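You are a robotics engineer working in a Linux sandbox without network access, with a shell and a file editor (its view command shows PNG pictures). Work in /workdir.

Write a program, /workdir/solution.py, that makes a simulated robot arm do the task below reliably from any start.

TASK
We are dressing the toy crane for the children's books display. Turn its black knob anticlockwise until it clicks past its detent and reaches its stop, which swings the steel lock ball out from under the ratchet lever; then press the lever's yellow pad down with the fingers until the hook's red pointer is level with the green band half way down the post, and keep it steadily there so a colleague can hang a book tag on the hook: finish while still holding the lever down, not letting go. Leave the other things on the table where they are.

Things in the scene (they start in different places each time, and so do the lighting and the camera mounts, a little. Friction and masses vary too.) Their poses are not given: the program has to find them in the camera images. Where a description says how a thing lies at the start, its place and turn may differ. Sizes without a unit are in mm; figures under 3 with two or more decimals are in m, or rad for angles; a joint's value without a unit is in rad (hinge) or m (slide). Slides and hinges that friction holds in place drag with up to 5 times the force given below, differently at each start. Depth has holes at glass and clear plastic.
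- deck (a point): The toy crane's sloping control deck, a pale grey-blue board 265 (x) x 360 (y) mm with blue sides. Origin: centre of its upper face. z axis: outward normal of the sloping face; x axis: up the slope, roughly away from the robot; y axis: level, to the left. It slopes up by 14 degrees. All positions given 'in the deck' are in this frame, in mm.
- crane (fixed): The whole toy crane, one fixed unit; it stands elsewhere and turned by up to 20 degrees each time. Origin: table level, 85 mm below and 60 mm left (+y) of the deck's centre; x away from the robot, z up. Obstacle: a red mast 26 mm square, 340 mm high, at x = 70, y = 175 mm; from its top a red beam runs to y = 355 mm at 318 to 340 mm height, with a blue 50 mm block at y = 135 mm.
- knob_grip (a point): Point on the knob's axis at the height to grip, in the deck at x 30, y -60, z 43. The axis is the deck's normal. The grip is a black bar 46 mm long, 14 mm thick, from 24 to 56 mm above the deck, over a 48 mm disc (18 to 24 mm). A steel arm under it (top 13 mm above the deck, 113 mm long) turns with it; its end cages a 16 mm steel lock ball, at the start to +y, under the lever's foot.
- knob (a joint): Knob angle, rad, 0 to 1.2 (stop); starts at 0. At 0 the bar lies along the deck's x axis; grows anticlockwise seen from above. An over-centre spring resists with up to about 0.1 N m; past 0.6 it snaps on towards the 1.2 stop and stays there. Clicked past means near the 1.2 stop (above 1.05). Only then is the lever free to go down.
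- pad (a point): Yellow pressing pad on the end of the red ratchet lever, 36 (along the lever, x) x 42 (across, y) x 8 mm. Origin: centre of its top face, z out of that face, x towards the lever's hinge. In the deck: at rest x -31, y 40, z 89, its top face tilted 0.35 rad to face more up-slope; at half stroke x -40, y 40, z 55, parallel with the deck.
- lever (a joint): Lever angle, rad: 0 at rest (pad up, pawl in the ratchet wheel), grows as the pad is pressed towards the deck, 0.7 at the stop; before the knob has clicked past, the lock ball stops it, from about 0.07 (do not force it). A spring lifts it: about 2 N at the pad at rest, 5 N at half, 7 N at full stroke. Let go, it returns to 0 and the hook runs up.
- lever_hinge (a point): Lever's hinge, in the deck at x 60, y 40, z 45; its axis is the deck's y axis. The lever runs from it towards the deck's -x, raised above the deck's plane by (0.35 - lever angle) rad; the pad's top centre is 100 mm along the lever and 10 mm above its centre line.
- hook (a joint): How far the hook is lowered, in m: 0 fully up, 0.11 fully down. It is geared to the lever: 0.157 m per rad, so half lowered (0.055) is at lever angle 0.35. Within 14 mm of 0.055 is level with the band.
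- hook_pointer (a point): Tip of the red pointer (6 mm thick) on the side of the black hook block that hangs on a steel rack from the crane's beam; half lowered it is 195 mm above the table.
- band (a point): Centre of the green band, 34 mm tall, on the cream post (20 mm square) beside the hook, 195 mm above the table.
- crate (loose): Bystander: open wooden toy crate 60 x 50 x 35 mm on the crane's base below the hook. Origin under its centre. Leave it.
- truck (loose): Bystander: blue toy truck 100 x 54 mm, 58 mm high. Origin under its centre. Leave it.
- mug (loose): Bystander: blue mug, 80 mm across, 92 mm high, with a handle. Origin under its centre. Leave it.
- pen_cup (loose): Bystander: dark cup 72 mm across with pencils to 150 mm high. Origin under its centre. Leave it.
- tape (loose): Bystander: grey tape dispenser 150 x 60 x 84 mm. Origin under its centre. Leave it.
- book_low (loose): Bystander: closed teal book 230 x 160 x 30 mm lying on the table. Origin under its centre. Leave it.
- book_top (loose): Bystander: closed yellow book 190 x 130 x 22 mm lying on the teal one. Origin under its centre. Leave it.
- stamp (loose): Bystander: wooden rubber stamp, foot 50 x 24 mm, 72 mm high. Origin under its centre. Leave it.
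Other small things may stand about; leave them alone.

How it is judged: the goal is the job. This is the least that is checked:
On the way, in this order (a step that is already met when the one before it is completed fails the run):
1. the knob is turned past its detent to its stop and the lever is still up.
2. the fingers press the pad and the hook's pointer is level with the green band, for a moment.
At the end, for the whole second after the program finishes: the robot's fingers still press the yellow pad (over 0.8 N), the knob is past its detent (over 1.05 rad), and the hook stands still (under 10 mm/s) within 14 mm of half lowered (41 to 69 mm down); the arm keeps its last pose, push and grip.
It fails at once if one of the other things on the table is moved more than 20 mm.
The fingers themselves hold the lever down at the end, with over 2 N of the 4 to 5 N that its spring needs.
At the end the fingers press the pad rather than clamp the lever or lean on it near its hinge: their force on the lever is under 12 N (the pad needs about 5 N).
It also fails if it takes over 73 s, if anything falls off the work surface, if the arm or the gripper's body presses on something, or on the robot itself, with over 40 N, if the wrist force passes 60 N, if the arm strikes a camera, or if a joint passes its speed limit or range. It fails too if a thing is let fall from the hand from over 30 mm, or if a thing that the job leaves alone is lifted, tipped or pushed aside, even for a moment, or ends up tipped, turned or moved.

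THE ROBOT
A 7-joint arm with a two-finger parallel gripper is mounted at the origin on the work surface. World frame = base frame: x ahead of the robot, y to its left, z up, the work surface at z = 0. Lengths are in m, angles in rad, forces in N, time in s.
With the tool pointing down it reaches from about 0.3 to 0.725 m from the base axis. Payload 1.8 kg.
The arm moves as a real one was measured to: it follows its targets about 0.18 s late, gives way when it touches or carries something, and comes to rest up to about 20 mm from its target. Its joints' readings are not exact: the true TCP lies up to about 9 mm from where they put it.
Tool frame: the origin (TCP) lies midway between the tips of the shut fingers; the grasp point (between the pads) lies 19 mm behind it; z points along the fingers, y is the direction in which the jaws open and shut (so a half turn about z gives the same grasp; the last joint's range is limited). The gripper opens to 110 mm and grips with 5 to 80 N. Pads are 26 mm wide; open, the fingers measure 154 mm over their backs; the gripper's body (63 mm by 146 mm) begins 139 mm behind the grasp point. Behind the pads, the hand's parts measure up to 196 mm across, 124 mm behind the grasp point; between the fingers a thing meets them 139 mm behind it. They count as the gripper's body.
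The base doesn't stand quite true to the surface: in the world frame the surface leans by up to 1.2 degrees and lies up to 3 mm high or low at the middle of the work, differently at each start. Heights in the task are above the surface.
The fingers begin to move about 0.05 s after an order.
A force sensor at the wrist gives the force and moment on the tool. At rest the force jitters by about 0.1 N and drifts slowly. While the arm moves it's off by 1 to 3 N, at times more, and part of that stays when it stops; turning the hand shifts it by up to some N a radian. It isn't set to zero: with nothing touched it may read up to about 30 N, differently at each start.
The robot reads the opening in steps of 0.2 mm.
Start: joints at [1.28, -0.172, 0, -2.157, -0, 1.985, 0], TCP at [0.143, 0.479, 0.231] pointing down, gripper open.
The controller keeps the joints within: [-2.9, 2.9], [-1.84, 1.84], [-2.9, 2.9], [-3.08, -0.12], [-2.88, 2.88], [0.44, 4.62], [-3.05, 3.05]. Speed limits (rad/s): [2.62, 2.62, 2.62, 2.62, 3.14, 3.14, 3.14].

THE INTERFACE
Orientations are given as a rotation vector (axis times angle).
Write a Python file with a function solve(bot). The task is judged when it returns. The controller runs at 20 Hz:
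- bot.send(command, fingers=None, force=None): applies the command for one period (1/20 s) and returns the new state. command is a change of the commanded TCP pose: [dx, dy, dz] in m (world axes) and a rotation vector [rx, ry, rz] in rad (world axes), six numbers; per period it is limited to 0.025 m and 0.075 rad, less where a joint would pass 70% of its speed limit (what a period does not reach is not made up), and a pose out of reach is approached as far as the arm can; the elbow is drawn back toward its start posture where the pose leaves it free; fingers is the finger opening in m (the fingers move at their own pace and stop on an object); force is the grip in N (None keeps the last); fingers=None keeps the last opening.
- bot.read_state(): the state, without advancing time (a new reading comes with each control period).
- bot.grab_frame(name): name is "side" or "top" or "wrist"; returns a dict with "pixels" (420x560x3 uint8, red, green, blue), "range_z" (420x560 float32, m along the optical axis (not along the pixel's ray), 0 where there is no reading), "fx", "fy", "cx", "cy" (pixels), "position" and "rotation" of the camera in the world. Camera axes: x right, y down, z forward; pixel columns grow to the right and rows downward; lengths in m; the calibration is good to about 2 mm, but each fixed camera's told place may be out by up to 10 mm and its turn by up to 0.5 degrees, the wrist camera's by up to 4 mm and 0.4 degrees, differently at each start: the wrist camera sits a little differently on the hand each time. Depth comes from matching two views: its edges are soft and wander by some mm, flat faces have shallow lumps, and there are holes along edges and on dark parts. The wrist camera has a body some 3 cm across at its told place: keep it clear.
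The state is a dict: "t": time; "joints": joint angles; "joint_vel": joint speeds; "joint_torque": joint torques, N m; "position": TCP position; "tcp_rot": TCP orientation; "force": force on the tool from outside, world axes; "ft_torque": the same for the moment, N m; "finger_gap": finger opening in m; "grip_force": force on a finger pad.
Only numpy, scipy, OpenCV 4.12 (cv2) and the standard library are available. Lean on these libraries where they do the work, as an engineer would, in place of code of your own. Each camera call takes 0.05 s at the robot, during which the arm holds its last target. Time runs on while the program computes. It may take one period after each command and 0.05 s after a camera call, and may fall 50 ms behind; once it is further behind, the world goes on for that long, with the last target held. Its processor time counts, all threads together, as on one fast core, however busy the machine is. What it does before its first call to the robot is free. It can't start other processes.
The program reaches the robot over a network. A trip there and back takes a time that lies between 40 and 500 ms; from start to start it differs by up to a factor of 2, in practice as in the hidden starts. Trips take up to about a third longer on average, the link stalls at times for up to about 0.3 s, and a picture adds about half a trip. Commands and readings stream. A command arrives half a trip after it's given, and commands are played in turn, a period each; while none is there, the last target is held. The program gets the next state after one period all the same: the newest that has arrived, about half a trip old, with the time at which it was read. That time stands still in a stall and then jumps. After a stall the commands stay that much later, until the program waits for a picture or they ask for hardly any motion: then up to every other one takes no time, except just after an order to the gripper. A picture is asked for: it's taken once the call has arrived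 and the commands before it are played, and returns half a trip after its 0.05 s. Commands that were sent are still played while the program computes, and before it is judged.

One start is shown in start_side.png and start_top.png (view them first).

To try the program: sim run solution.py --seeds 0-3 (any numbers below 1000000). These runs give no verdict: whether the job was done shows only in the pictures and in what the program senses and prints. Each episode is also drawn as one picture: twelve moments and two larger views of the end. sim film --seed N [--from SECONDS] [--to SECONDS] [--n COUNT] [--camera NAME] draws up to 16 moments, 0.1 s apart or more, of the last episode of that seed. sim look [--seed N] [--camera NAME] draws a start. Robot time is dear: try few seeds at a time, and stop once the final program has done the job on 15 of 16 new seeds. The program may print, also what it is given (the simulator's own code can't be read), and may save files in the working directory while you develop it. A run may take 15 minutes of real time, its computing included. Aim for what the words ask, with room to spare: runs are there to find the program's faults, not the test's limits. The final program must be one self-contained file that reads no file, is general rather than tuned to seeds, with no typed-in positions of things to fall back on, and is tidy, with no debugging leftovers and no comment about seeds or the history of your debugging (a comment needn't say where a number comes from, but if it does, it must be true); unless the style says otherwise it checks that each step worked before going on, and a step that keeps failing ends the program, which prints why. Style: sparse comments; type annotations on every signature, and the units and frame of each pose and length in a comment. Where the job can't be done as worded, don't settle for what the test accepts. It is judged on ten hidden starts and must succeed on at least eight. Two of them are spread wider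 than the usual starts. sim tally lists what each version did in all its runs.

View /workdir/start_side.png

View /workdir/start_top.png

```bash
cd /workdir; ls -la; sim --help; sim run --help; sim look --help; sim film --help; python3 -V; nproc
```

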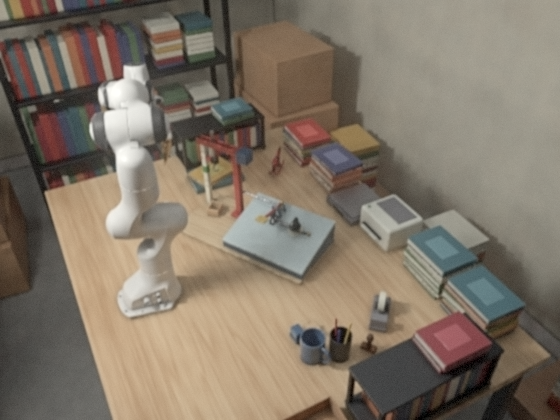

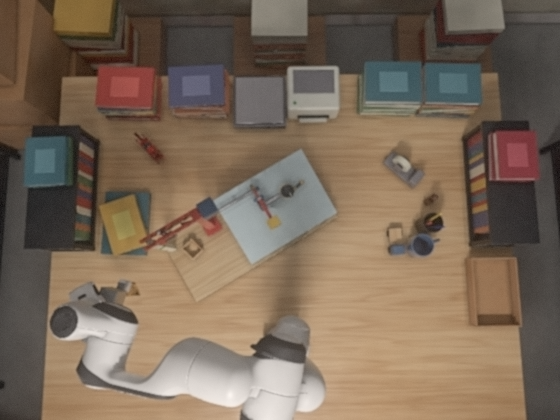

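```text
total 628
drwxr-xr-x  3 agent agent   4096 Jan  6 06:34 .
drwxr-xr-x 23 root  root    4096 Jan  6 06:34 ..
drwxr-xr-x  2 agent agent   4096 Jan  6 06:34 pics
-rw-r--r--  1 agent agent 329915 Jan  1  1970 start_side.png
-rw-r--r--  1 agent agent 297255 Jan  1  1970 start_top.png
usage: sim [-h] {run,look,film,tally} ...

positional arguments:
  {run,look,film,tally}

options:
  -h, --help            show this help message and exit
usage: sim run [-h] [--seeds SEEDS] [--film] program

positional arguments:
  program

options:
  -h, --help     show this help message and exit
  --seeds SEEDS
  --film
usage: sim look [-h] [--seed SEED] [--camera CAMERA]

options:
  -h, --help       show this help message and exit
  --seed SEED
  --camera CAMERA
usage: sim film [-h] [--seed SEED] [--from START] [--to STOP] [--n N]
                [--camera CAMERA]

options:
  -h, --help       show this help message and exit
  --seed SEED
  --from START
  --to STOP
  --n N
  --camera CAMERA
Python 3.13.15
4
```

```bash
cd /workdir; mkdir -p dev; cat > dev/grab.py <<'E'
import pickle, time, numpy as np, os
def solve(bot):
    s=bot.read_state(); print(s)
    d={'s':s}
    for n in ['top','side','wrist']:
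        d[n]=bot.grab_frame(n); print(n,bot.read_state()['t'],{k:v for k,v in d[n].items() if k not in('pixels','range_z')})
    i=0
    while os.path.exists(f'/workdir/dev/g{i}.pkl'): i+=1
    pickle.dump(d,open(f'/workdir/dev/g{i}.pkl','wb'))
    print(i)
E
time sim run dev/grab.py --seeds 0-3; ls dev pics; sim look --seed 0 --camera wrist
```

```text
seed 0: ran (2.22 s)
  peaks (forces smoothed over 0.04 s; joint_speed as a share of its limit): {'wrist_N': 0.04, 'joint_speed': 0.0}
  printed:
    {'t': 0.0, 'joints': array([ 1.27999566e+00, -1.66223841e-01, -7.85964768e-05, -2.15629085e+00,
            6.62768612e-07,  1.98535711e+00,  8.11535409e-06]), 'joint_vel': array([-0.00065582, -0.00043799, -0.00050896,  0.00016797,  0.00030663,
            0.00105408,  0.0001804 ]), 'joint_torque': array([ -0.09283764, -28.07604537,  -0.26723422,  25.46753806,
             0.73983439,   2.69913172,  -0.08707558]), 'position': array([0.14332702, 0.47876845, 0.22861434]), 'tcp_rot': array([ 2.51769096,  1.87435475, -0.00594177]), 'force': array([  5.49071525,  10.66174161, -17.86534345]), 'ft_torque': array([ 0.27312912, -0.34533917, -0.12532294]), 'grip_force': 0.0, 'finger_gap': 0.11051699999999999}
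    top 0.2 {'fx': 443.94793468293716, 'fy': 443.94793468293716, 'cx': 281.96004115942924, 'cy': 209.12824030349753, 'position': array([ 0.24313305, -0.02743032,  1.63734237]), 'rotation': array([-2.11833709,  2.14183921, -0.16746028])}
    side 0.5417 {'fx': 535.4408312097, 'fy': 535.4408312097, 'cx': 280.57037444491056, 'cy': 215.89492841908756, 'position': array([-0.19475194, -1.41679564,  1.40712173]), 'rotation': array([-2.1980487 ,  0.50665991, -0.24073465])}
    wrist 0.8333 {'fx': 333.84208455255146, 'fy': 333.84208455255146, 'cx': 275.599622686289, 'cy': 211.96901573357337, 'position': array([0.14807556, 0.55373034, 0.45008853]), 'rotation': array([ 2.88172806, -0.42164011, -0.04882285])}
    3
seed 1: ran (2.02 s)
  peaks (forces smoothed over 0.04 s; joint_speed as a share of its limit): {'wrist_N': 0.07, 'joint_speed': 0.0}
  printed:
    {'t': 0.0, 'joints': array([ 1.28000092e+00, -1.66164191e-01, -2.66874302e-05, -2.15628671e+00,
            1.47966580e-06,  1.98537829e+00, -2.26126525e-06]), 'joint_vel': array([-0.00055224, -0.00058003,  0.00058823,  0.00041119,  0.00031304,
            0.00048203,  0.00045621]), 'joint_torque': array([ -0.43583572, -27.59478435,  -0.66941187,  25.58388581,
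             0.73016701,   2.75347873,  -0.08684192]), 'position': array([0.14330147, 0.47877917, 0.22858831]), 'tcp_rot': array([ 2.51760704,  1.87442235, -0.00597748]), 'force': array([  1.61770971, -10.08672842,  -4.60473151]), 'ft_torque': array([-0.11301465,  0.01994808, -0.11062507]), 'grip_force': 0.0, 'finger_gap': 0.11051699999999999}
    top 0.1667 {'fx': 443.94793468293716, 'fy': 443.94793468293716, 'cx': 281.96004115942924, 'cy': 209.12824030349753, 'position': array([0.24752475, 0.00469329, 1.65663674]), 'rotation': array([-2.11554832,  2.15911621, -0.16293827])}
    side 0.425 {'fx': 535.4408312097, 'fy': 535.4408312097, 'cx': 280.57037444491056, 'cy': 215.89492841908756, 'position': array([-0.17168921, -1.38555414,  1.44718876]), 'rotation': array([-2.21111378,  0.55897293, -0.20983552])}
    wrist 0.6667 {'fx': 333.84208455255146, 'fy': 333.84208455255146, 'cx': 275.599622686289, 'cy': 211.96901573357337, 'position': array([0.14804693, 0.55374738, 0.45006035]), 'rotation': array([ 2.88170052, -0.42155175, -0.04880578])}
    0
seed 2: ran (2.02 s)
  peaks (forces smoothed over 0.04 s; joint_speed as a share of its limit): {'wrist_N': 0.05, 'joint_speed': 0.0}
  printed:
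    {'t': 0.0, 'joints': array([ 1.28000758e+00, -1.66232592e-01, -1.03044658e-04, -2.15629453e+00,
           -3.29390579e-06,  1.98537110e+00,  1.36830726e-06]), 'joint_vel': array([ 0.00047117, -0.00034384,  0.00023153, -0.00119703,  0.00021716,
            0.00041706,  0.00032711]), 'joint_torque': array([-8.87557787e-03, -2.81824697e+01, -1.74534311e-01,  2.54412904e+01,
            7.45439818e-01,  2.68765954e+00, -9.43092814e-02]), 'position': array([0.14333473, 0.47877054, 0.22861819]), 'tcp_rot': array([ 2.51770402,  1.87435698, -0.00591824]), 'force': array([ -0.40955578,  -3.90732513, -15.31095108]), 'ft_torque': array([ 0.12128776,  0.22303253, -0.06233203]), 'grip_force': 0.0, 'finger_gap': 0.11051699999999999}
    top 0.2333 {'fx': 443.94793468293716, 'fy': 443.94793468293716, 'cx': 281.96004115942924, 'cy': 209.12824030349753, 'position': array([ 0.22920069, -0.00513813,  1.66106556]), 'rotation': array([-2.14693348,  2.11636895, -0.19428499])}
    side 0.45 {'fx': 535.4408312097, 'fy': 535.4408312097, 'cx': 280.57037444491056, 'cy': 215.89492841908756, 'position': array([-0.20326796, -1.40080313,  1.43495382]), 'rotation': array([-2.20664605,  0.51904106, -0.25782874])}
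    wrist 0.65 {'fx': 333.84208455255146, 'fy': 333.84208455255146, 'cx': 275.599622686289, 'cy': 211.96901573357337, 'position': array([0.14810123, 0.55372359, 0.45009243]), 'rotation': array([ 2.88173067, -0.42167046, -0.04883055])}
    2
seed 3: ran (1.85 s)
  peaks (forces smoothed over 0.04 s; joint_speed as a share of its limit): {'wrist_N': 0.04, 'joint_speed': 0.0}
  printed:
    {'t': 0.0, 'joints': array([ 1.28000288e+00, -1.66224337e-01, -2.54701638e-04, -2.15629627e+00,
            1.20943198e-05,  1.98536652e+00,  3.03408630e-06]), 'joint_vel': array([ 1.11509495e-04,  5.95681943e-04,  4.92708537e-05,  1.39040281e-04,
            2.60130942e-04, -2.08357060e-04, -2.13763866e-04]), 'joint_torque': array([  0.49810888, -28.08793262,   0.41764928,  25.45431059,
             0.77760541,   2.69992573,  -0.08883909]), 'position': array([0.14340099, 0.47874735, 0.22861285]), 'tcp_rot': array([ 2.51787431,  1.87416657, -0.00597366]), 'force': array([ 5.00886301, -0.06138287,  0.38720833]), 'ft_torque': array([-0.00193289, -0.07169185, -0.0437458 ]), 'grip_force': 0.0, 'finger_gap': 0.11051699999999999}
    top 0.1333 {'fx': 443.94793468293716, 'fy': 443.94793468293716, 'cx': 281.96004115942924, 'cy': 209.12824030349753, 'position': array([ 0.21467556, -0.00818015,  1.6551475 ]), 'rotation': array([-2.15460778,  2.10590796, -0.1689828 ])}
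    side 0.325 {'fx': 535.4408312097, 'fy': 535.4408312097, 'cx': 280.57037444491056, 'cy': 215.89492841908756, 'position': array([-0.24378981, -1.38147943,  1.39803829]), 'rotation': array([-2.20453506,  0.50868041, -0.28101042])}
    wrist 0.5083 {'fx': 333.84208455255146, 'fy': 333.84208455255146, 'cx': 275.599622686289, 'cy': 211.96901573357337, 'position': array([0.14817408, 0.55370269, 0.45008655]), 'rotation': array([ 2.88169801, -0.42187523, -0.04889501])}
    1
4 run
dev:
g0.pkl
g1.pkl
g2.pkl
g3.pkl
grab.py

pics:
picture: /workdir/pics/look_1.png

real	0m8.930s
user	0m0.031s
sys	0m0.008s
```

```bash
cd /workdir; cat > dev/v.py <<'E'
import pickle, numpy as np, cv2
from scipy.spatial.transform import Rotation as R
rows=[]
for i in range(4):
    d=pickle.load(open(f'dev/g{i}.pkl','rb'))
    f=d['top']; z=f['range_z']; v,u=np.indices(z.shape)
    P=np.dstack([(u-f['cx'])/f['fx']*z,(v-f['cy'])/f['fy']*z,z])@R.from_rotvec(f['rotation']).as_matrix().T+f['position']
    h=cv2.applyColorMap(np.clip((P[...,2]+.02)/.2*255,0,255).astype('u1'),cv2.COLORMAP_TURBO); h[z==0]=0
    c=lambda a:cv2.resize(a[110:330,120:400],None,fx=2,fy=2,interpolation=cv2.INTER_CUBIC)
    rows.append(np.hstack([c(f['pixels'][...,::-1]),c(h)]))
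    w=d['wrist'];s=d['s'];Rt=R.from_rotvec(s['tcp_rot'])
    print(Rt.inv().apply(w['position']-s['position']),(Rt.inv()*R.from_rotvec(w['rotation'])).as_matrix().round(3), Rt.as_matrix().round(3))
cv2.imwrite('dev/o.png',np.vstack(rows))
E
python3 dev/v.py
```

View /workdir/dev/o.png

View /workdir/pics/look_1.png

```text
[ 0.0721294  -0.01695132 -0.22181664] [[ 0.    -0.974 -0.225]
 [ 1.     0.     0.   ]
 [-0.    -0.225  0.974]] [[ 0.287  0.958 -0.001]
 [ 0.958 -0.287 -0.005]
 [-0.005 -0.    -1.   ]]
[ 0.07212966 -0.01694866 -0.22181466] [[ 0.    -0.974 -0.225]
 [ 1.     0.     0.   ]
 [-0.    -0.225  0.974]] [[ 0.287  0.958 -0.001]
 [ 0.958 -0.287 -0.004]
 [-0.005 -0.    -1.   ]]
[ 0.07213155 -0.01693379 -0.2218148 ] [[ 0.    -0.974 -0.225]
 [ 1.     0.     0.   ]
 [-0.    -0.225  0.974]] [[ 0.287  0.958 -0.001]
 [ 0.958 -0.287 -0.004]
 [-0.005 -0.    -1.   ]]
[ 0.0721307  -0.01695315 -0.22181615] [[ 0.    -0.974 -0.225]
 [ 1.     0.     0.   ]
 [-0.    -0.225  0.974]] [[ 0.287  0.958 -0.001]
 [ 0.958 -0.287 -0.005]
 [-0.005 -0.    -1.   ]]
```

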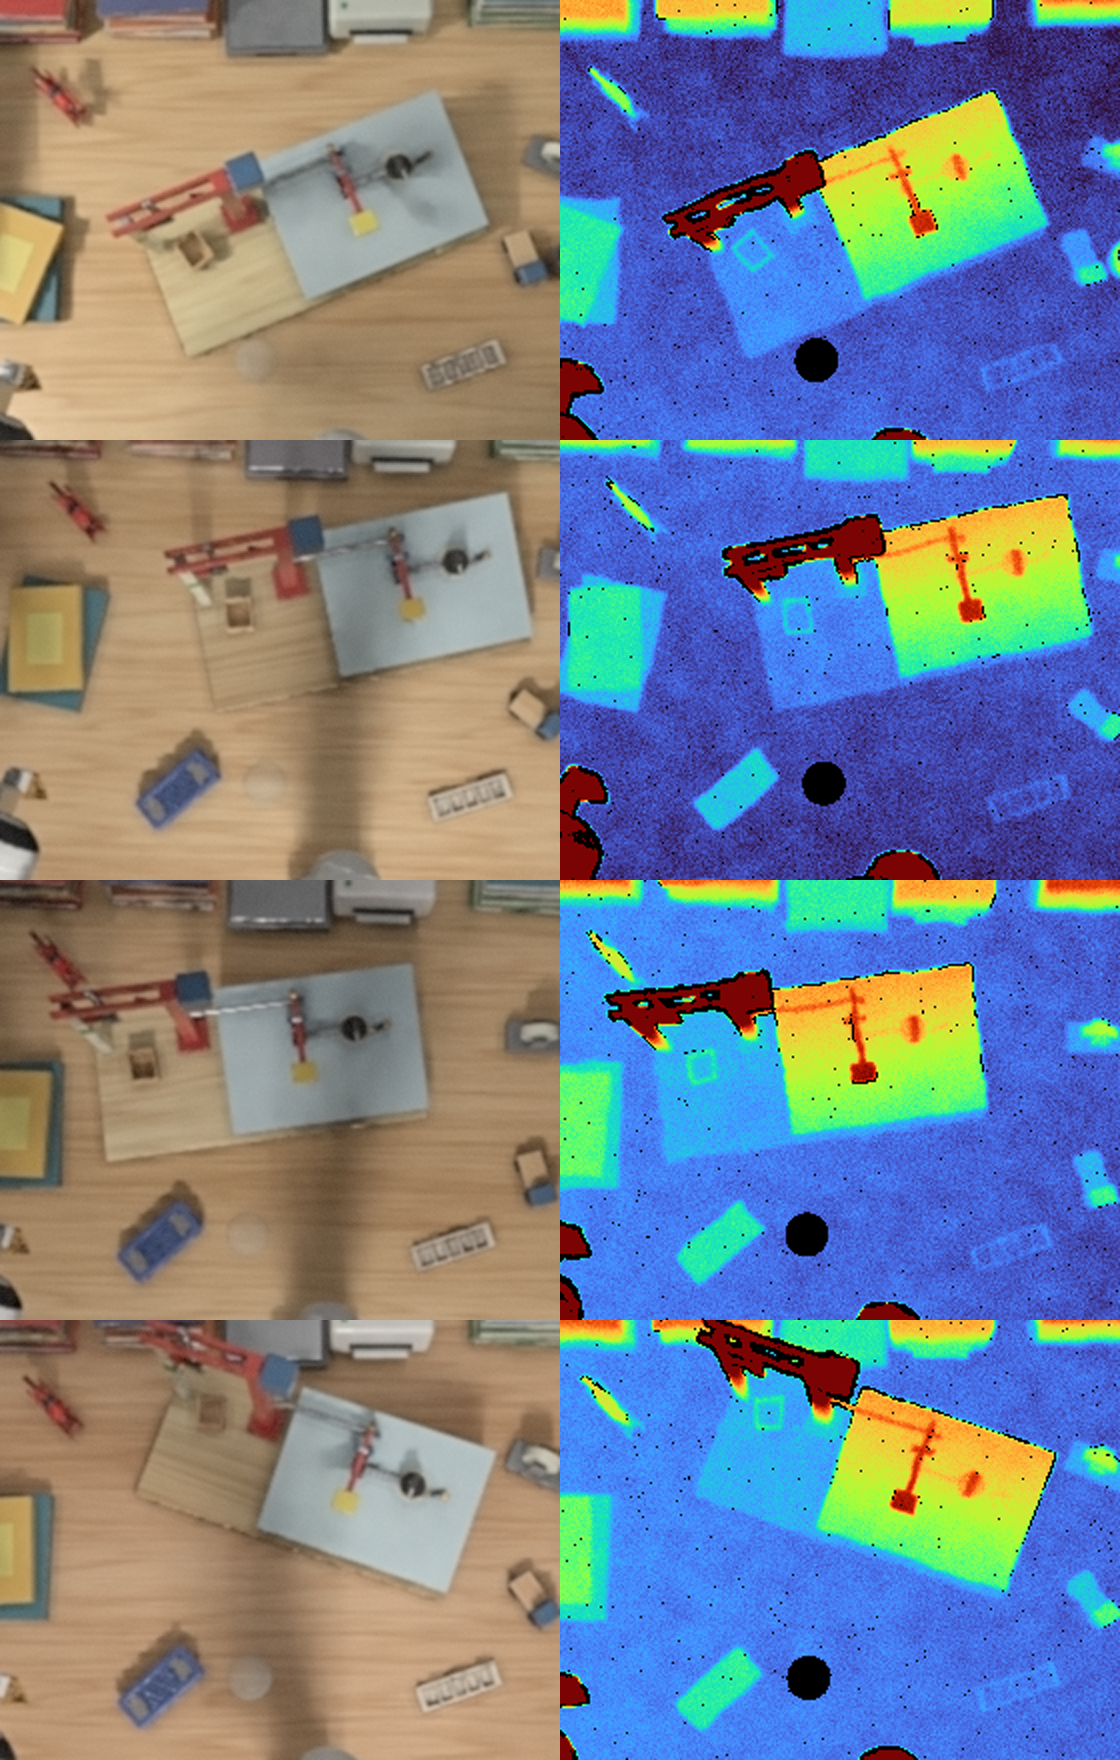

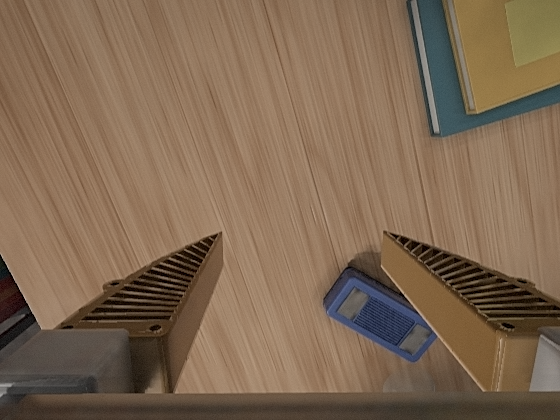

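```bash
cd /workdir; cat > dev/base.py <<'E'
from typing import Any
import cv2, numpy as np, pickle
from scipy import ndimage
from scipy.spatial.transform import Rotation as Rot, Slerp
cv2.setNumThreads(1)
def cloud(f):
    z=f['range_z'].astype(float); z[z<=0]=np.nan; v,u=np.indices(z.shape)
    return np.dstack([(u-f['cx'])/f['fx']*z,(v-f['cy'])/f['fy']*z,z])@Rot.from_rotvec(f['rotation']).as_matrix().T+f['position']
def biggest(m):
    l,n=ndimage.label(m)
    return l==1+np.argmax(np.bincount(l.ravel())[1:])
def plane(p):
    keep=np.ones(len(p),bool)
    for _ in range(4):
        c=p[keep].mean(0); n=np.linalg.eigh(np.cov(p[keep].T))[1][:,0]; n*=np.sign(n[2])
        d=np.abs((p-c)@n); keep=d<3.5*np.median(d)
    return c,n
def find_deck(f):
    P=cloud(f); ok=np.isfinite(P[...,2])
    S=cv2.blur(np.nan_to_num(P),(9,9))/np.maximum(cv2.blur(ok*1.,(9,9)),1e-6)[...,None]
    N=np.cross(cv2.Sobel(S,-1,0,1,ksize=7),cv2.Sobel(S,-1,1,0,ksize=7)); N/=np.linalg.norm(N,axis=2,keepdims=True)+1e-12
    a=np.radians(14)
    m=(N@[-np.sin(a),0,np.cos(a)]>np.cos(np.radians(10)))&(S[...,2]>.03)&(S[...,2]<.14)&(np.hypot(S[...,0],S[...,1])<.9)&(S[...,0]>.2)&ok
    m=biggest(ndimage.binary_opening(m,iterations=2))
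    for _ in range(2):
        c,n=plane(P[m]); m=biggest(ndimage.binary_opening(np.abs((P-c)@n)<.008))
    y=np.cross([0,0,1],-n); y/=np.linalg.norm(y); x=np.cross(y,n)
    B=np.c_[x,y,n]
    (cx,cy),(w,h),ang=cv2.minAreaRect(((P[m]-c)@B)[:,:2].astype('f4'))
    ang=np.radians((ang+45)%90-45)
    B2=B@Rot.from_rotvec([0,0,ang]).as_matrix()
    print('deck',w,h,ang,np.degrees(np.arccos(n[2])),c+B@[cx,cy,0],np.degrees(np.arctan2(B2[1,0],B2[0,0])))
    return c+B@[cx,cy,0],Rot.from_matrix(B2)
class Arm:
    def __init__(s,bot):
        s.bot=bot; s.s=bot.read_state(); s.p=s.s['position'].copy(); s.r=Rot.from_rotvec(s.s['tcp_rot']); s.log=[]
    def step(s,p,r,**k):
        s.s=s.bot.send(np.r_[p-s.p,(r*s.r.inv()).as_rotvec()],**k); s.p=p; s.r=r
        s.log.append((p,r.as_rotvec(),s.s))
    def wait(s,t,**k):
        for _ in range(round(t*20)): s.step(s.p,s.r,**k)
    def glide(s,p,r,T,**k):
        p0=s.p; r0=s.r; d=(r*r0.inv()).as_rotvec(); n=round(T*20)
        for i in range(1,n+1):
            u=.5-.5*np.cos(np.pi*i/n); s.step(p0+(p-p0)*u,Rot.from_rotvec(d*u)*r0,**k)
    def err(s,p,r):
        return p-s.s['position'],(r*Rot.from_rotvec(s.s['tcp_rot']).inv()).as_rotvec()
E
cat > dev/t.py <<'E'
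from base import *
for i in range(4): find_deck(pickle.load(open(f'dev/g{i}.pkl','rb'))['top'])
E
python3 dev/t.py
cat > dev/p1.py <<'E'
def solve(bot):
    a=Arm(bot); top=bot.grab_frame('top'); c,D=find_deck(top); out={'c':c,'D':D.as_rotvec(),'fr':[]}
    down=D*Rot.from_rotvec([np.pi,0,0])
    a.glide(np.array([.2,.38,.40]),a.r,1.5)
    def go(p,r,T,n=3,**k):
        a.glide(a.p+p-go.p,r*go.r.inv()*a.r,T,**k); go.p=p; go.r=r
        for i in range(n):
            a.wait(.8); e,w=a.err(p,r); print(round(a.s['t'],2),(e*1e3).round(1),w.round(3),a.s['force'].round(1))
            if i<n-1:a.glide(a.p+e,Rot.from_rotvec(w)*a.r,.3)
    go.p=a.p; go.r=a.r
    def snap(): out['fr'].append((bot.grab_frame('wrist'),bot.grab_frame('side'),a.s))
    go(c+D.apply([-.06,-.04,.28]),down,3,1); snap()
    go(c+D.apply([-.01,-.04,.14]),down,1.5); snap()
    go(c+D.apply([.03,-.06,.09]),down,1.,fingers=.045); snap()
    go(c+D.apply([-.035,.04,.13]),down,1.5,fingers=0.); snap()
    out['log']=a.log
    pickle.dump(out,open(f'/workdir/dev/h{int(c[0]*1e4)}.pkl','wb'))
E
cat dev/base.py dev/p1.py > dev/r.py; sim run dev/r.py --seeds 0-1; ls dev pics
```

```text
deck 0.35831794142723083 0.2623211145401001 -0.01825743401109272 13.102291269443795 [ 0.50119106 -0.07238682  0.07940244] 21.76750141695725
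deck 0.26155349612236023 0.35752400755882263 0.011476762680533876 15.07527976089303 [ 0.58013907 -0.16800285  0.08426295] 13.487575602840405
deck 0.35725733637809753 0.26437538862228394 -0.06512893603843281 14.513872844736166 [ 0.56335479 -0.00622618  0.09198774] 8.393627951183111
deck 0.35656458139419556 0.2619670629501343 -0.0675790442413057 14.097466980487216 [ 0.55185864 -0.10220638  0.09211282] -20.215883966384308
seed 0: ran (22.36 s)
  peaks (forces smoothed over 0.04 s; joint_speed as a share of its limit): {'wrist_N': 1.07, 'joint_speed': 0.23}
  printed:
    deck 0.35656458139419556 0.2619670629501343 -0.0675790442413057 14.097466980487216 [ 0.55185864 -0.10220638  0.09211282] -20.215883966384308
    5.51 [7.  0.3 4.5] [ 0.004 -0.014  0.001] [  8.7   5.4 -16.8]
    8.42 [5.1 0.6 3.5] [ 0.005 -0.019  0.01 ] [  8.7   5.5 -16.7]
    9.52 [-0.3 -0.1  0.2] [-0.001 -0.001 -0.   ] [  8.6   5.4 -16.9]
    10.62 [-0.3  0.1 -0.2] [-0. -0. -0.] [  8.6   5.4 -16.8]
    13.0 [ 2.3 -1.7  0.5] [ 0.001  0.004 -0.001] [  8.9   5.5 -16.8]
    14.1 [-0.1  0.7 -1.2] [0.002 0.007 0.001] [  8.6   5.7 -16.7]
    15.19 [-1.4  0.6 -0. ] [0.002 0.005 0.   ] [  8.7   5.6 -16.7]
    18.11 [-15.5   1.9  -0.1] [-0.006  0.015 -0.026] [  8.7   5.7 -16.8]
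    19.22 [-0.1 -1.8 -0.1] [-0.005 -0.     0.001] [  8.9   5.5 -16.8]
    20.28 [0.3 0.1 0. ] [ 0.    -0.001  0.   ] [  8.8   5.5 -16.7]
seed 1: ran (21.79 s)
  peaks (forces smoothed over 0.04 s; joint_speed as a share of its limit): {'wrist_N': 1.04, 'joint_speed': 0.22}
  printed:
    deck 0.35831794142723083 0.2623211145401001 -0.01825743401109272 13.102291269443795 [ 0.50119106 -0.07238682  0.07940244] 21.76750141695725
    5.46 [ 7.2 -2.3  4.2] [-0.006 -0.015  0.005] [ -1.1 -10.6  -4.9]
    8.26 [4.2 0.4 1.6] [-0.002 -0.021  0.007] [ -1.2 -10.7  -4.8]
    9.36 [-0.9 -0.1 -1.2] [-0.002 -0.002 -0.001] [ -1.4 -10.7  -5. ]
    10.46 [-0.2 -0.1  0.3] [-0.001 -0.    -0.   ] [ -1.3 -10.7  -5. ]
    12.75 [ 4.6 -1.2  3.7] [0.003 0.004 0.001] [ -1.5 -10.7  -4.7]
    13.85 [-2.1  1.1 -0.9] [0.006 0.013 0.003] [ -1.2 -10.5  -5.1]
    14.95 [-3.3  1.7  0.2] [0.006 0.011 0.002] [ -1.3 -10.5  -5.1]
    17.73 [-11.7   2.9  -1.1] [-0.009  0.012 -0.023] [ -1.  -10.4  -5.1]
    18.83 [-1.3 -0.9  0.2] [-0.005  0.001  0.001] [ -1.2 -10.7  -5. ]
    19.9 [-0.4 -0.4  0.5] [ 0.003 -0.002 -0.   ] [ -1.1 -10.8  -5.2]
seed 0 drawn, picture: /workdir/pics/film_6_0.png
seed 1 drawn, picture: /workdir/pics/film_6_1.png
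2 run
dev:
base.py
g0.pkl
g1.pkl
g2.pkl
g3.pkl
grab.py
h5011.pkl
h5518.pkl
o.png
p1.py
r.py
t.py
v.py

pics:
film_6_0.png
film_6_1.png
look_1.png
```

```bash
cd /workdir; cat > dev/v2.py <<'E'
from base import *
import sys
d=pickle.load(open(sys.argv[1],'rb')); D=Rot.from_rotvec(d['D']).as_matrix()
rows=[]
for f,sd,s in d['fr']:
    P=(cloud(f)-d['c'])@D
    h=cv2.applyColorMap(np.clip((np.nan_to_num(P[...,2])+.02)/.14*255,0,255).astype('u1'),cv2.COLORMAP_TURBO); h[f['range_z']==0]=0
    rows.append(np.hstack([f['pixels'][...,::-1],h,cv2.resize(sd['pixels'][70:280,120:400,::-1],None,fx=2,fy=2,interpolation=cv2.INTER_CUBIC)]))
cv2.imwrite('dev/o.png',np.vstack(rows))
E
python3 dev/v2.py dev/h5011.pkl
```

View /workdir/dev/o.png

View /workdir/pics/film_6_1.png

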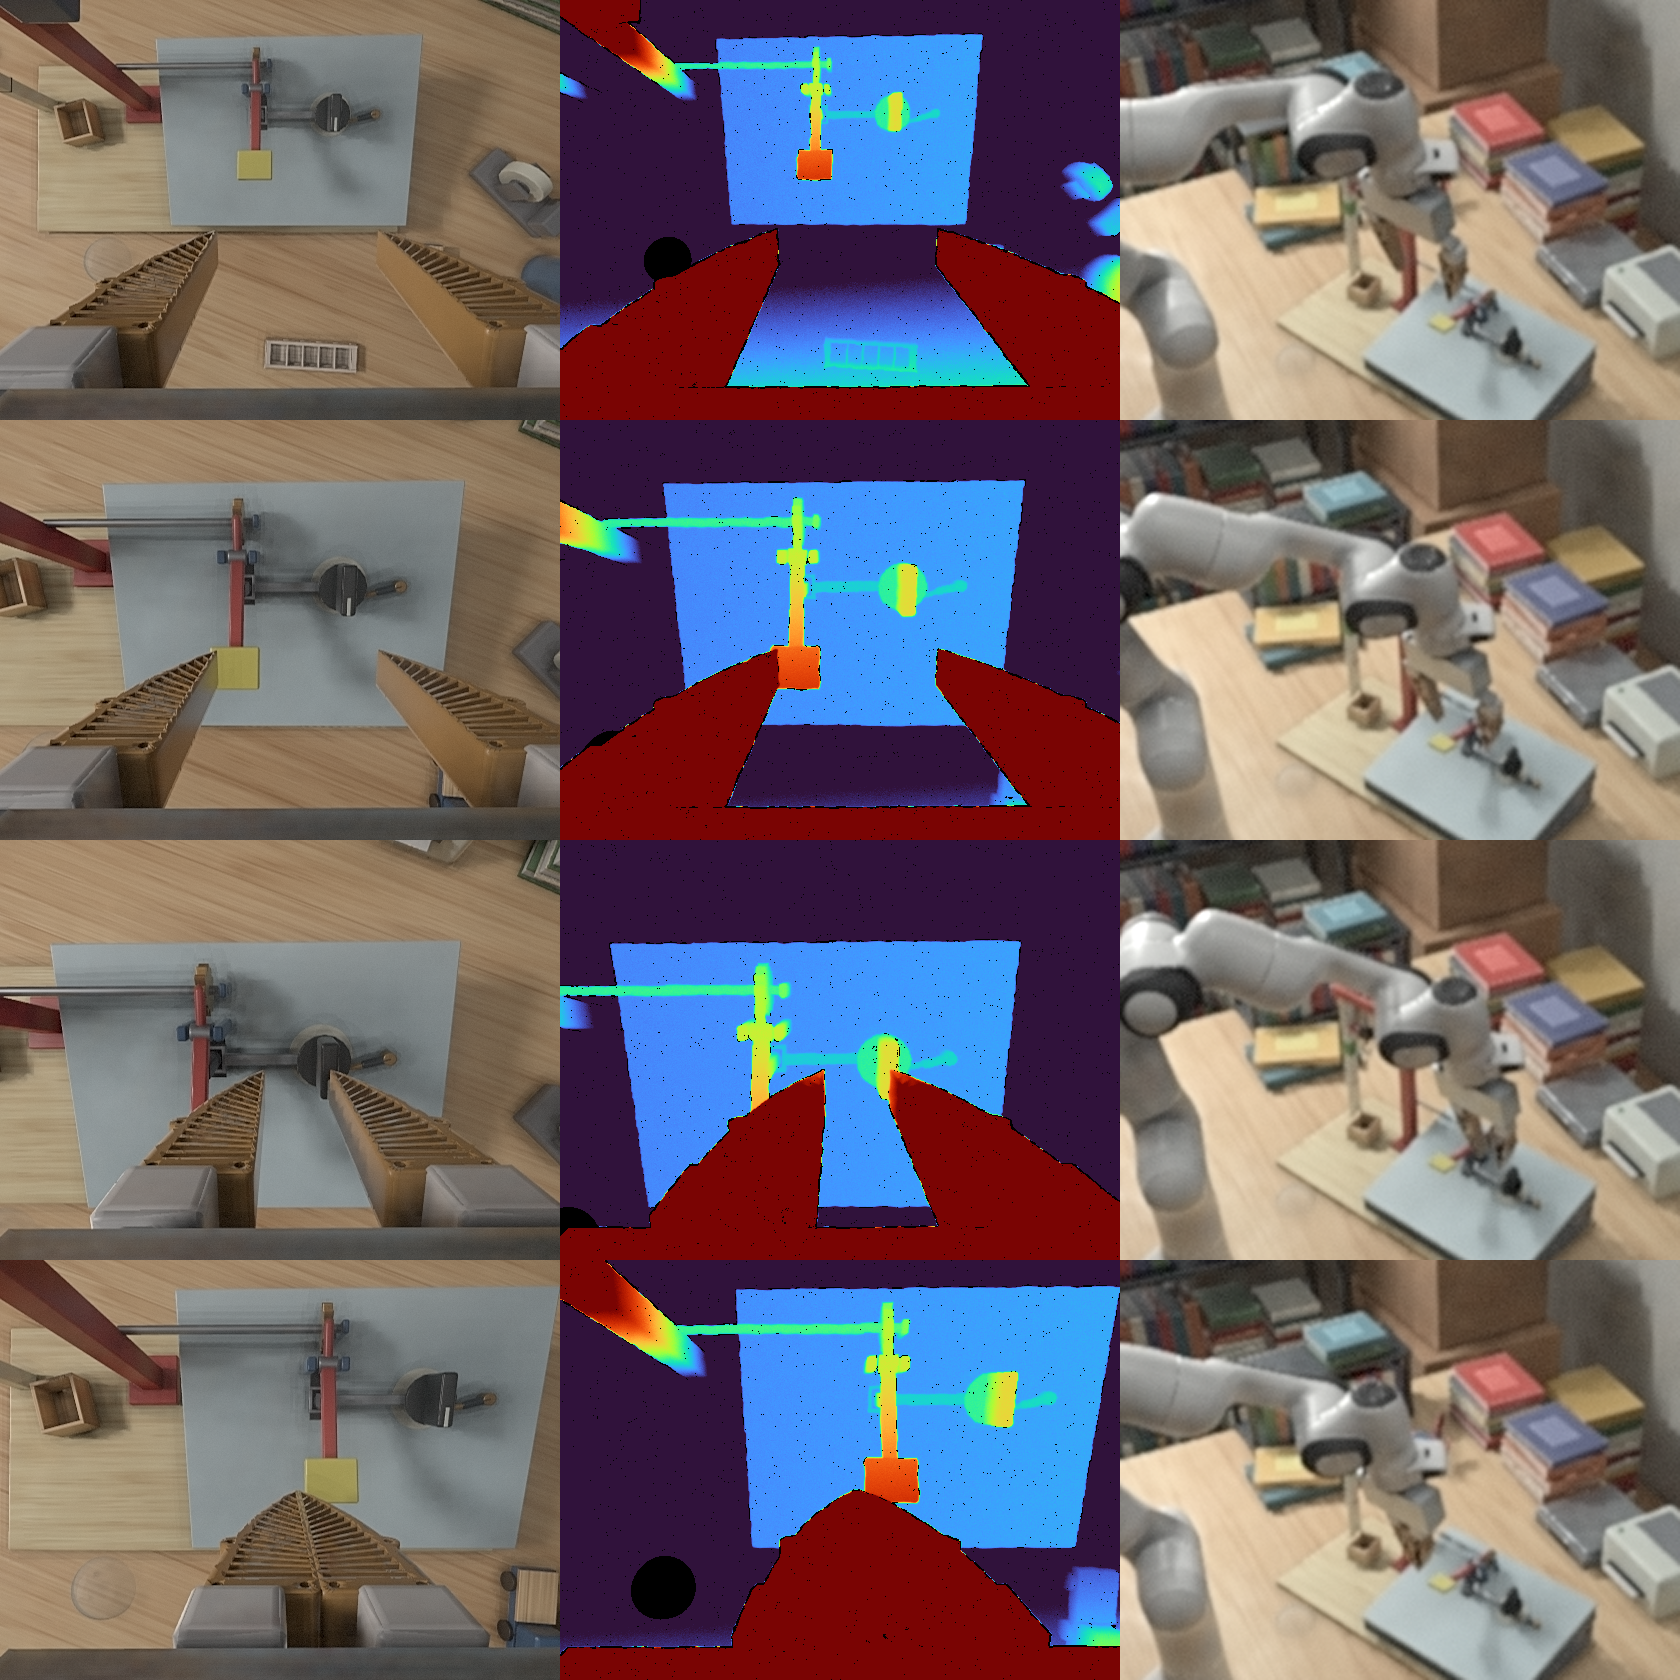

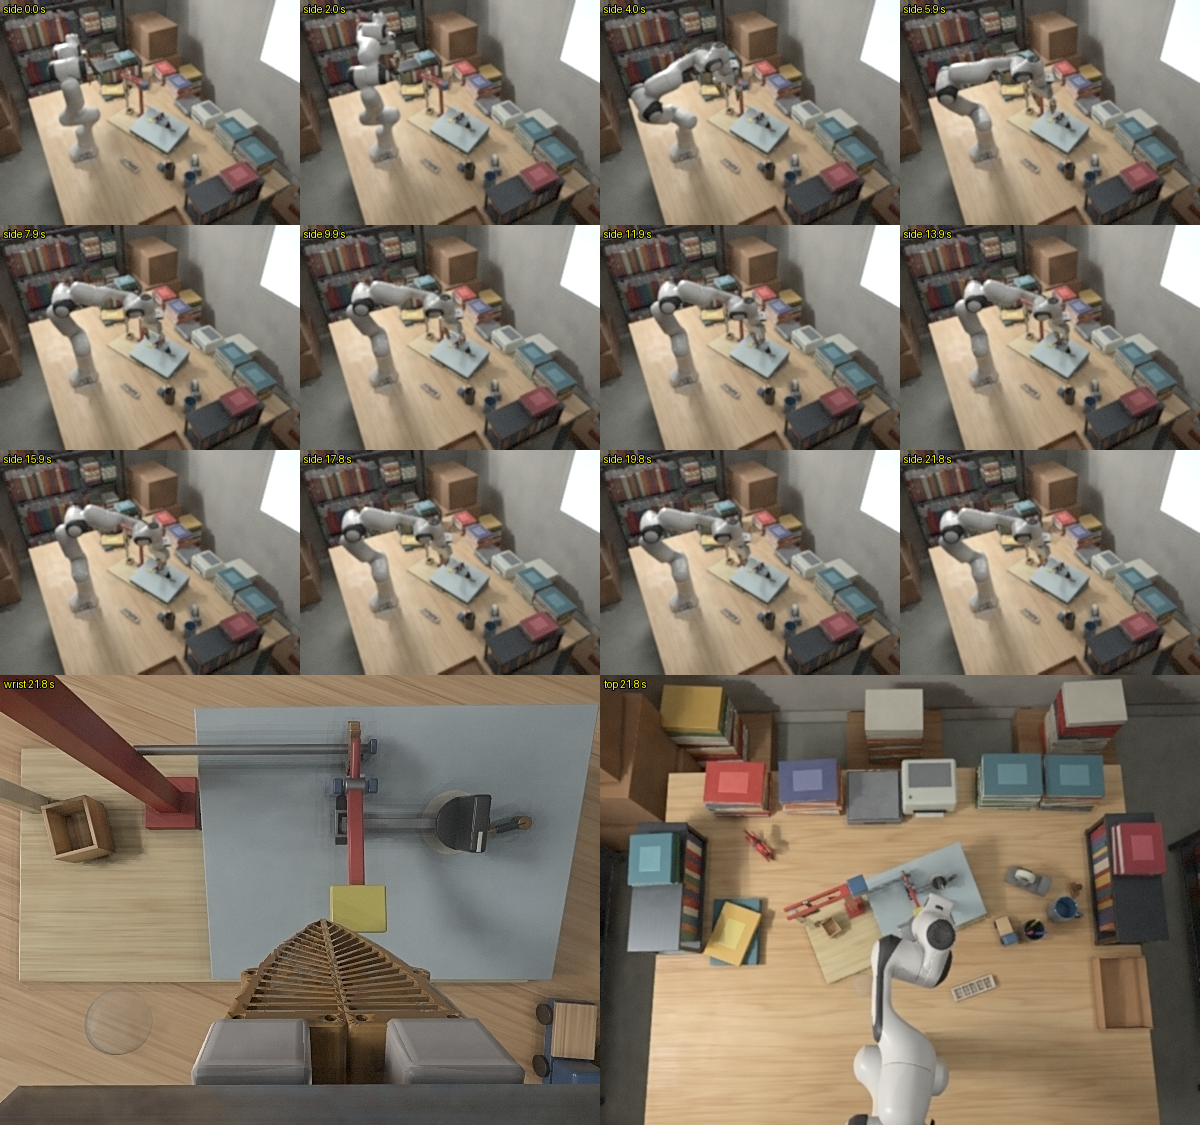

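```bash
cd /workdir; cat > dev/v3.py <<'E'
from base import *
import sys
np.set_printoptions(suppress=True,precision=1,linewidth=200)
for fn in ['dev/h5011.pkl','dev/h5518.pkl']:
  d=pickle.load(open(fn,'rb')); D=Rot.from_rotvec(d['D']).as_matrix(); c=d['c']
  for k,(f,sd,s) in enumerate(d['fr']):
    P=cloud(f); Q=(P-c)@D
    m=(abs(Q[...,0])<.11)&(abs(Q[...,1])<.15)&(abs(Q[...,2])<.025)
    c2,n=plane(P[m]); m=biggest(ndimage.binary_opening(abs((P-c2)@n)<.004))
    x=D[:,0]-n*(n@D[:,0]); x/=np.linalg.norm(x); B=np.c_[x,np.cross(n,x),n]
    (cx,cy),(w,h),ang=cv2.minAreaRect(((P[m]-c2)@B)[:,:2].astype('f4')); ang=np.radians((ang+45)%90-45)
    c3=c2+B@[cx,cy,0]; B=B@Rot.from_rotvec([0,0,ang]).as_matrix()
    print(k,'rect',round(w,4),round(h,4),'shift',(c3-c)@D*1e3,np.degrees(Rot.from_matrix(D.T@B).as_rotvec()), 'rms',np.std((P[m]-c2)@n).round(4))
    Q=(P-c3)@B
    kb=(np.hypot(Q[...,0]-.03,Q[...,1]+.06)<.04)&(Q[...,2]>.048)&(Q[...,2]<.065)
    print('   knob',cv2.minAreaRect((Q[kb][:,:2]*1e3).astype('f4')),Q[kb].mean(0)*1e3,np.median(Q[kb],0)*1e3)
    hsv=cv2.cvtColor(f['pixels'],cv2.COLOR_RGB2HSV)
    y=(hsv[...,0]>22)&(hsv[...,0]<36)&(hsv[...,1]>90)&(np.linalg.norm(Q-[-.031,.04,.089],axis=2)<.04)
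    print('   pad',Q[y].mean(0)*1e3,np.median(hsv[y],0),y.sum())
    T=(P-s['position'])@Rot.from_rotvec(s['tcp_rot']).as_matrix()
    for z0,z1 in[(-.004,.008),(-.015,-.01),(-.03,-.025),(-.06,-.05)]:
      o=[]
      for sg in(-1,1):
        t=T[(T[...,2]>z0)&(T[...,2]<z1)&(abs(T[...,0])<.03)&(sg*T[...,1]>0)&(abs(T[...,1])<.08)]
        if len(t)>3:o+=[np.percentile(t[:,0],[5,50,95])*1e3,np.percentile(t[:,1],[5,50,95])*1e3]
      print('     z',z0,s['finger_gap'],*o)
  print(np.median(hsv[300:330,250:350].reshape(-1,3),0))
f=d['fr'][3][0]; g=d['fr'][0][0]
def hm(f): return cv2.applyColorMap(np.clip((f['range_z']-.18)/.08*255,0,255).astype('u1'),cv2.COLORMAP_TURBO)
z=lambda a:cv2.resize(a[200:300,190:410],None,fx=4,fy=4,interpolation=cv2.INTER_NEAREST)
cv2.imwrite('dev/o.png',np.vstack([np.hstack([z(a['pixels'][...,::-1]),z(hm(a))]) for a in(f,g)]))
E
python3 dev/v3.py
```

View /workdir/dev/o.png

```text
0 rect 0.3599 0.2636 shift [  0.3 -32.7   7. ] [-1.1  0.1 -0.1] rms 0.001
   knob ((30.634544372558594, -60.00519943237305), (45.12723922729492, 15.100200653076172), 0.9272164106369019) [ 30.9 -59.8  54.9] [ 31.2 -59.7  55.5]
   pad [-31.6  39.5  88.8] [ 26. 115. 158.] 824
     z -0.004 0.11051699999999999 [-19.9  -4.8   6.8] [-75.  -58.9 -58.2] [-22.8   3.    7.7] [53.6 55.9 70.8]
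     z -0.015 0.11051699999999999 [-11.7   3.4   8.5] [-65.8 -57.4 -57.1] [-14.7   0.1   8.9] [52.8 53.3 60.5]
     z -0.03 0.11051699999999999 [-13.7   6.2   8.7] [-71.  -63.2 -56.8] [-14.3   4.5   9.1] [52.9 53.5 65.4]
     z -0.06 0.11051699999999999 [-12.6   7.5   9.1] [-78.5 -61.4 -56.7] [-13.4   6.8   9.2] [52.9 53.8 75.9]
1 rect 0.2657 0.3606 shift [  0.5 -29.9   7.2] [-1.   0.1  0.4] rms 0.0008
   knob ((30.487815856933594, -59.472206115722656), (46.36968994140625, 15.37934398651123), 1.0509580373764038) [ 31.3 -58.4  55.1] [ 31.6 -58.2  55.7]
   pad [-30.1  37.2  89.1] [ 26. 124. 156.] 1656
     z -0.004 0.11051699999999999 [-21.7  -5.2   7.3] [-73.5 -58.6 -57.8] [-22.5   2.5   6.5] [53.5 56.3 74. ]
     z -0.015 0.11051699999999999 [-13.8   3.1   8.9] [-68.9 -57.6 -57. ] [-14.4   1.9   9.1] [52.5 53.1 63. ]
     z -0.03 0.11051699999999999 [-12.8   6.3   8.8] [-70.  -59.9 -56.9] [-13.4   5.4   9.3] [52.7 53.4 66.3]
     z -0.06 0.11051699999999999 [-12.9   7.5   9.2] [-78.6 -60.4 -57. ] [-13.8   6.5   9.5] [52.7 53.5 75.5]
2 rect 0.3613 0.1608 shift [ 54.1 -27.9   6.8] [-1.   0.1 -0.1] rms 0.0008
   knob ((-4.336520671844482, -60.53394317626953), (14.047335624694824, 11.134214401245117), 86.79873657226562) [ -4.  -59.7  54.8] [ -4.  -59.7  55.5]
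   pad [nan nan nan] [nan nan nan] 0
     z -0.004 0.044916 [-20.7  -4.9   7.9] [-73. -29. -25.] [-16.8   0.2   7.8] [20.4 21.5 45. ]
     z -0.015 0.044916 [-16.1   7.4   8.8] [-72.3 -30.3 -24.9] [-14.3   4.3   9.1] [19.8 20.5 29.8]
     z -0.03 0.044916 [-5.9  7.9  9.1] [-44.  -32.5 -24.6] [-14.6   7.    9.2] [20.2 22.1 35.4]
     z -0.06 0.044916 [-2.2  8.4  9.5] [-50.1 -36.9 -24.5] [-12.    7.8   9.4] [20.1 26.7 46. ]
3 rect 0.2656 0.3613 shift [  3.6 -29.4   8.5] [-0.9 -0.   0.3] rms 0.0008
   knob ((29.852863311767578, -59.898963928222656), (17.382343292236328, 45.32491683959961), 89.4823989868164) [ 30.2 -56.9  54.7] [ 30.3 -56.2  55.6]
   pad [-30.6  40.7  88.9] [ 26. 118. 158.] 1964
     z -0.004 0.000394 [1.9 6.3 8.5] [-16.3  -6.2  -0.9] [-9.4  4.4  7.3] [ 1.1 10.3 35.5]
     z -0.015 0.000394 [4.2 8.2 9.2] [-18.5  -6.2  -1.2] [-0.8  7.8  8.9] [ 1.8  4.8 24.9]
     z -0.03 0.000394 [6.7 8.3 9.2] [-19.1 -10.   -1.2] [4.7 8.  9.3] [ 2.8  7.8 21.2]
     z -0.06 0.000394 [7.4 8.6 9.4] [-28.1 -15.6  -1.6] [7.  8.5 9.4] [ 1.5 13.4 27. ]
[ 16. 114.  98.]
0 rect 0.2658 0.3598 shift [ 4.6 -9.3 -1.1] [-0.5 -0.5  0.7] rms 0.001
   knob ((29.520923614501953, -59.13750457763672), (44.4223518371582, 12.933643341064453), 0.5889718532562256) [ 29.9 -59.   55. ] [ 30.6 -58.7  55.6]
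   pad [-32.1  39.7  89.1] [ 25. 125. 157.] 846
     z -0.004 0.11051699999999999 [-22.6  -8.6   7.1] [-69.8 -55.6 -55.2] [-23.6   1.8   7.8] [56.6 60.8 71.5]
     z -0.015 0.11051699999999999 [-14.4   5.6   9. ] [-61.3 -53.7 -53.4] [-14.7   0.2   8.3] [55.8 56.3 62.3]
     z -0.03 0.11051699999999999 [-12.4   6.6   8.9] [-67.4 -59.8 -53.3] [-14.8   3.7   8.4] [55.9 56.7 68.9]
     z -0.06 0.11051699999999999 [-12.2   7.6   9.2] [-76.7 -60.1 -53.3] [-14.4   5.5   8.4] [56.1 57.  78.5]
1 rect 0.2652 0.3604 shift [ 1.8 -7.5 -2. ] [-0.5 -0.4  1.1] rms 0.0008
   knob ((30.633426666259766, -60.31421661376953), (44.736183166503906, 14.27283763885498), 1.2759478092193604) [ 31.  -60.   55.3] [ 30.7 -59.9  55.9]
   pad [-26.   32.5  88.9] [ 25. 124. 146.] 848
     z -0.004 0.11051699999999999 [-18.    0.6   6.9] [-65.4 -54.6 -54. ] [-23.4  -0.8   7.9] [56.7 59.8 71.9]
     z -0.015 0.11051699999999999 [-21.8   5.2   8.4] [-62.2 -53.7 -53.1] [-14.9  -1.3   8.6] [56.1 56.6 62.9]
     z -0.03 0.11051699999999999 [-13.1   5.9   8.5] [-67.3 -55.6 -53. ] [-14.7   4.3   8.9] [56.2 56.9 69.3]
     z -0.06 0.11051699999999999 [-12.6   7.1   8.7] [-76.8 -59.3 -53.1] [-14.7   4.8   9. ] [56.3 57.  78.6]
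2 rect 0.2664 0.361 shift [-0.4 -8.7 -2.6] [-0.5 -0.4  1.5] rms 0.0008
   knob ((30.875036239624023, -60.08842849731445), (47.641014099121094, 14.222519874572754), 0.459393709897995) [ 32.6 -59.7  55.3] [ 32.9 -59.6  55.7]
   pad [-19.   53.7  85.6] [ 25. 123. 159.] 306
     z -0.004 0.044916 [-16.8   4.6   6.1] [-32.3 -23.7 -20.9] [-20.5  -1.3   7.5] [24.3 25.3 43.9]
     z -0.015 0.044916 [-12.2   6.8   8.5] [-38.7 -25.2 -20.7] [-16.9   2.3   9. ] [23.5 24.1 32.1]
     z -0.03 0.044916 [-11.5   7.3   8.7] [-65.4 -30.2 -21.9] [-14.6   5.9   9. ] [23.5 24.9 39. ]
     z -0.06 0.044916 [6.2 7.9 8.9] [-46.1 -33.7 -21. ] [-13.1   7.3   9.2] [23.7 29.1 49.3]
3 rect 0.264 0.3605 shift [ 3.5 -6.5 -1.4] [-0.3 -0.5  1.3] rms 0.0008
   knob ((29.42215347290039, -59.66176986694336), (16.635221481323242, 45.189388275146484), 88.28108978271484) [ 30.1 -57.2  54.9] [ 30.1 -56.8  55.7]
   pad [-29.6  41.2  88.8] [ 25. 121. 166.] 1780
     z -0.004 0.000394 [-3.3  5.2  7.5] [-16.4  -1.7  -0.3] [-28.3   5.1   7.9] [ 1.   6.9 75.7]
     z -0.015 0.000394 [5.9 7.3 8.2] [-10.6  -3.5  -0.1] [0.6 7.7 8.5] [ 1.   5.8 25.1]
     z -0.03 0.000394 [1.6 7.8 9.1] [-23.   -7.8  -1.3] [6.  7.8 8.8] [ 0.8  9.6 16.2]
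     z -0.06 0.000394 [7.1 8.1 8.8] [-23.4 -12.6  -1.2] [6.9 8.4 9.2] [ 1.3 15.3 28.1]
[ 15. 102.  79.]
/workdir/dev/v3.py:19: RuntimeWarning: Mean of empty slice.
  print('   pad',Q[y].mean(0)*1e3,np.median(hsv[y],0),y.sum())
numpy/_core/_methods.py:136: RuntimeWarning: invalid value encountered in divide
  ret = um.true_divide(
numpy/_core/fromnumeric.py:3860: RuntimeWarning: Mean of empty slice.
  return _methods._mean(a, axis=axis, dtype=dtype,
```

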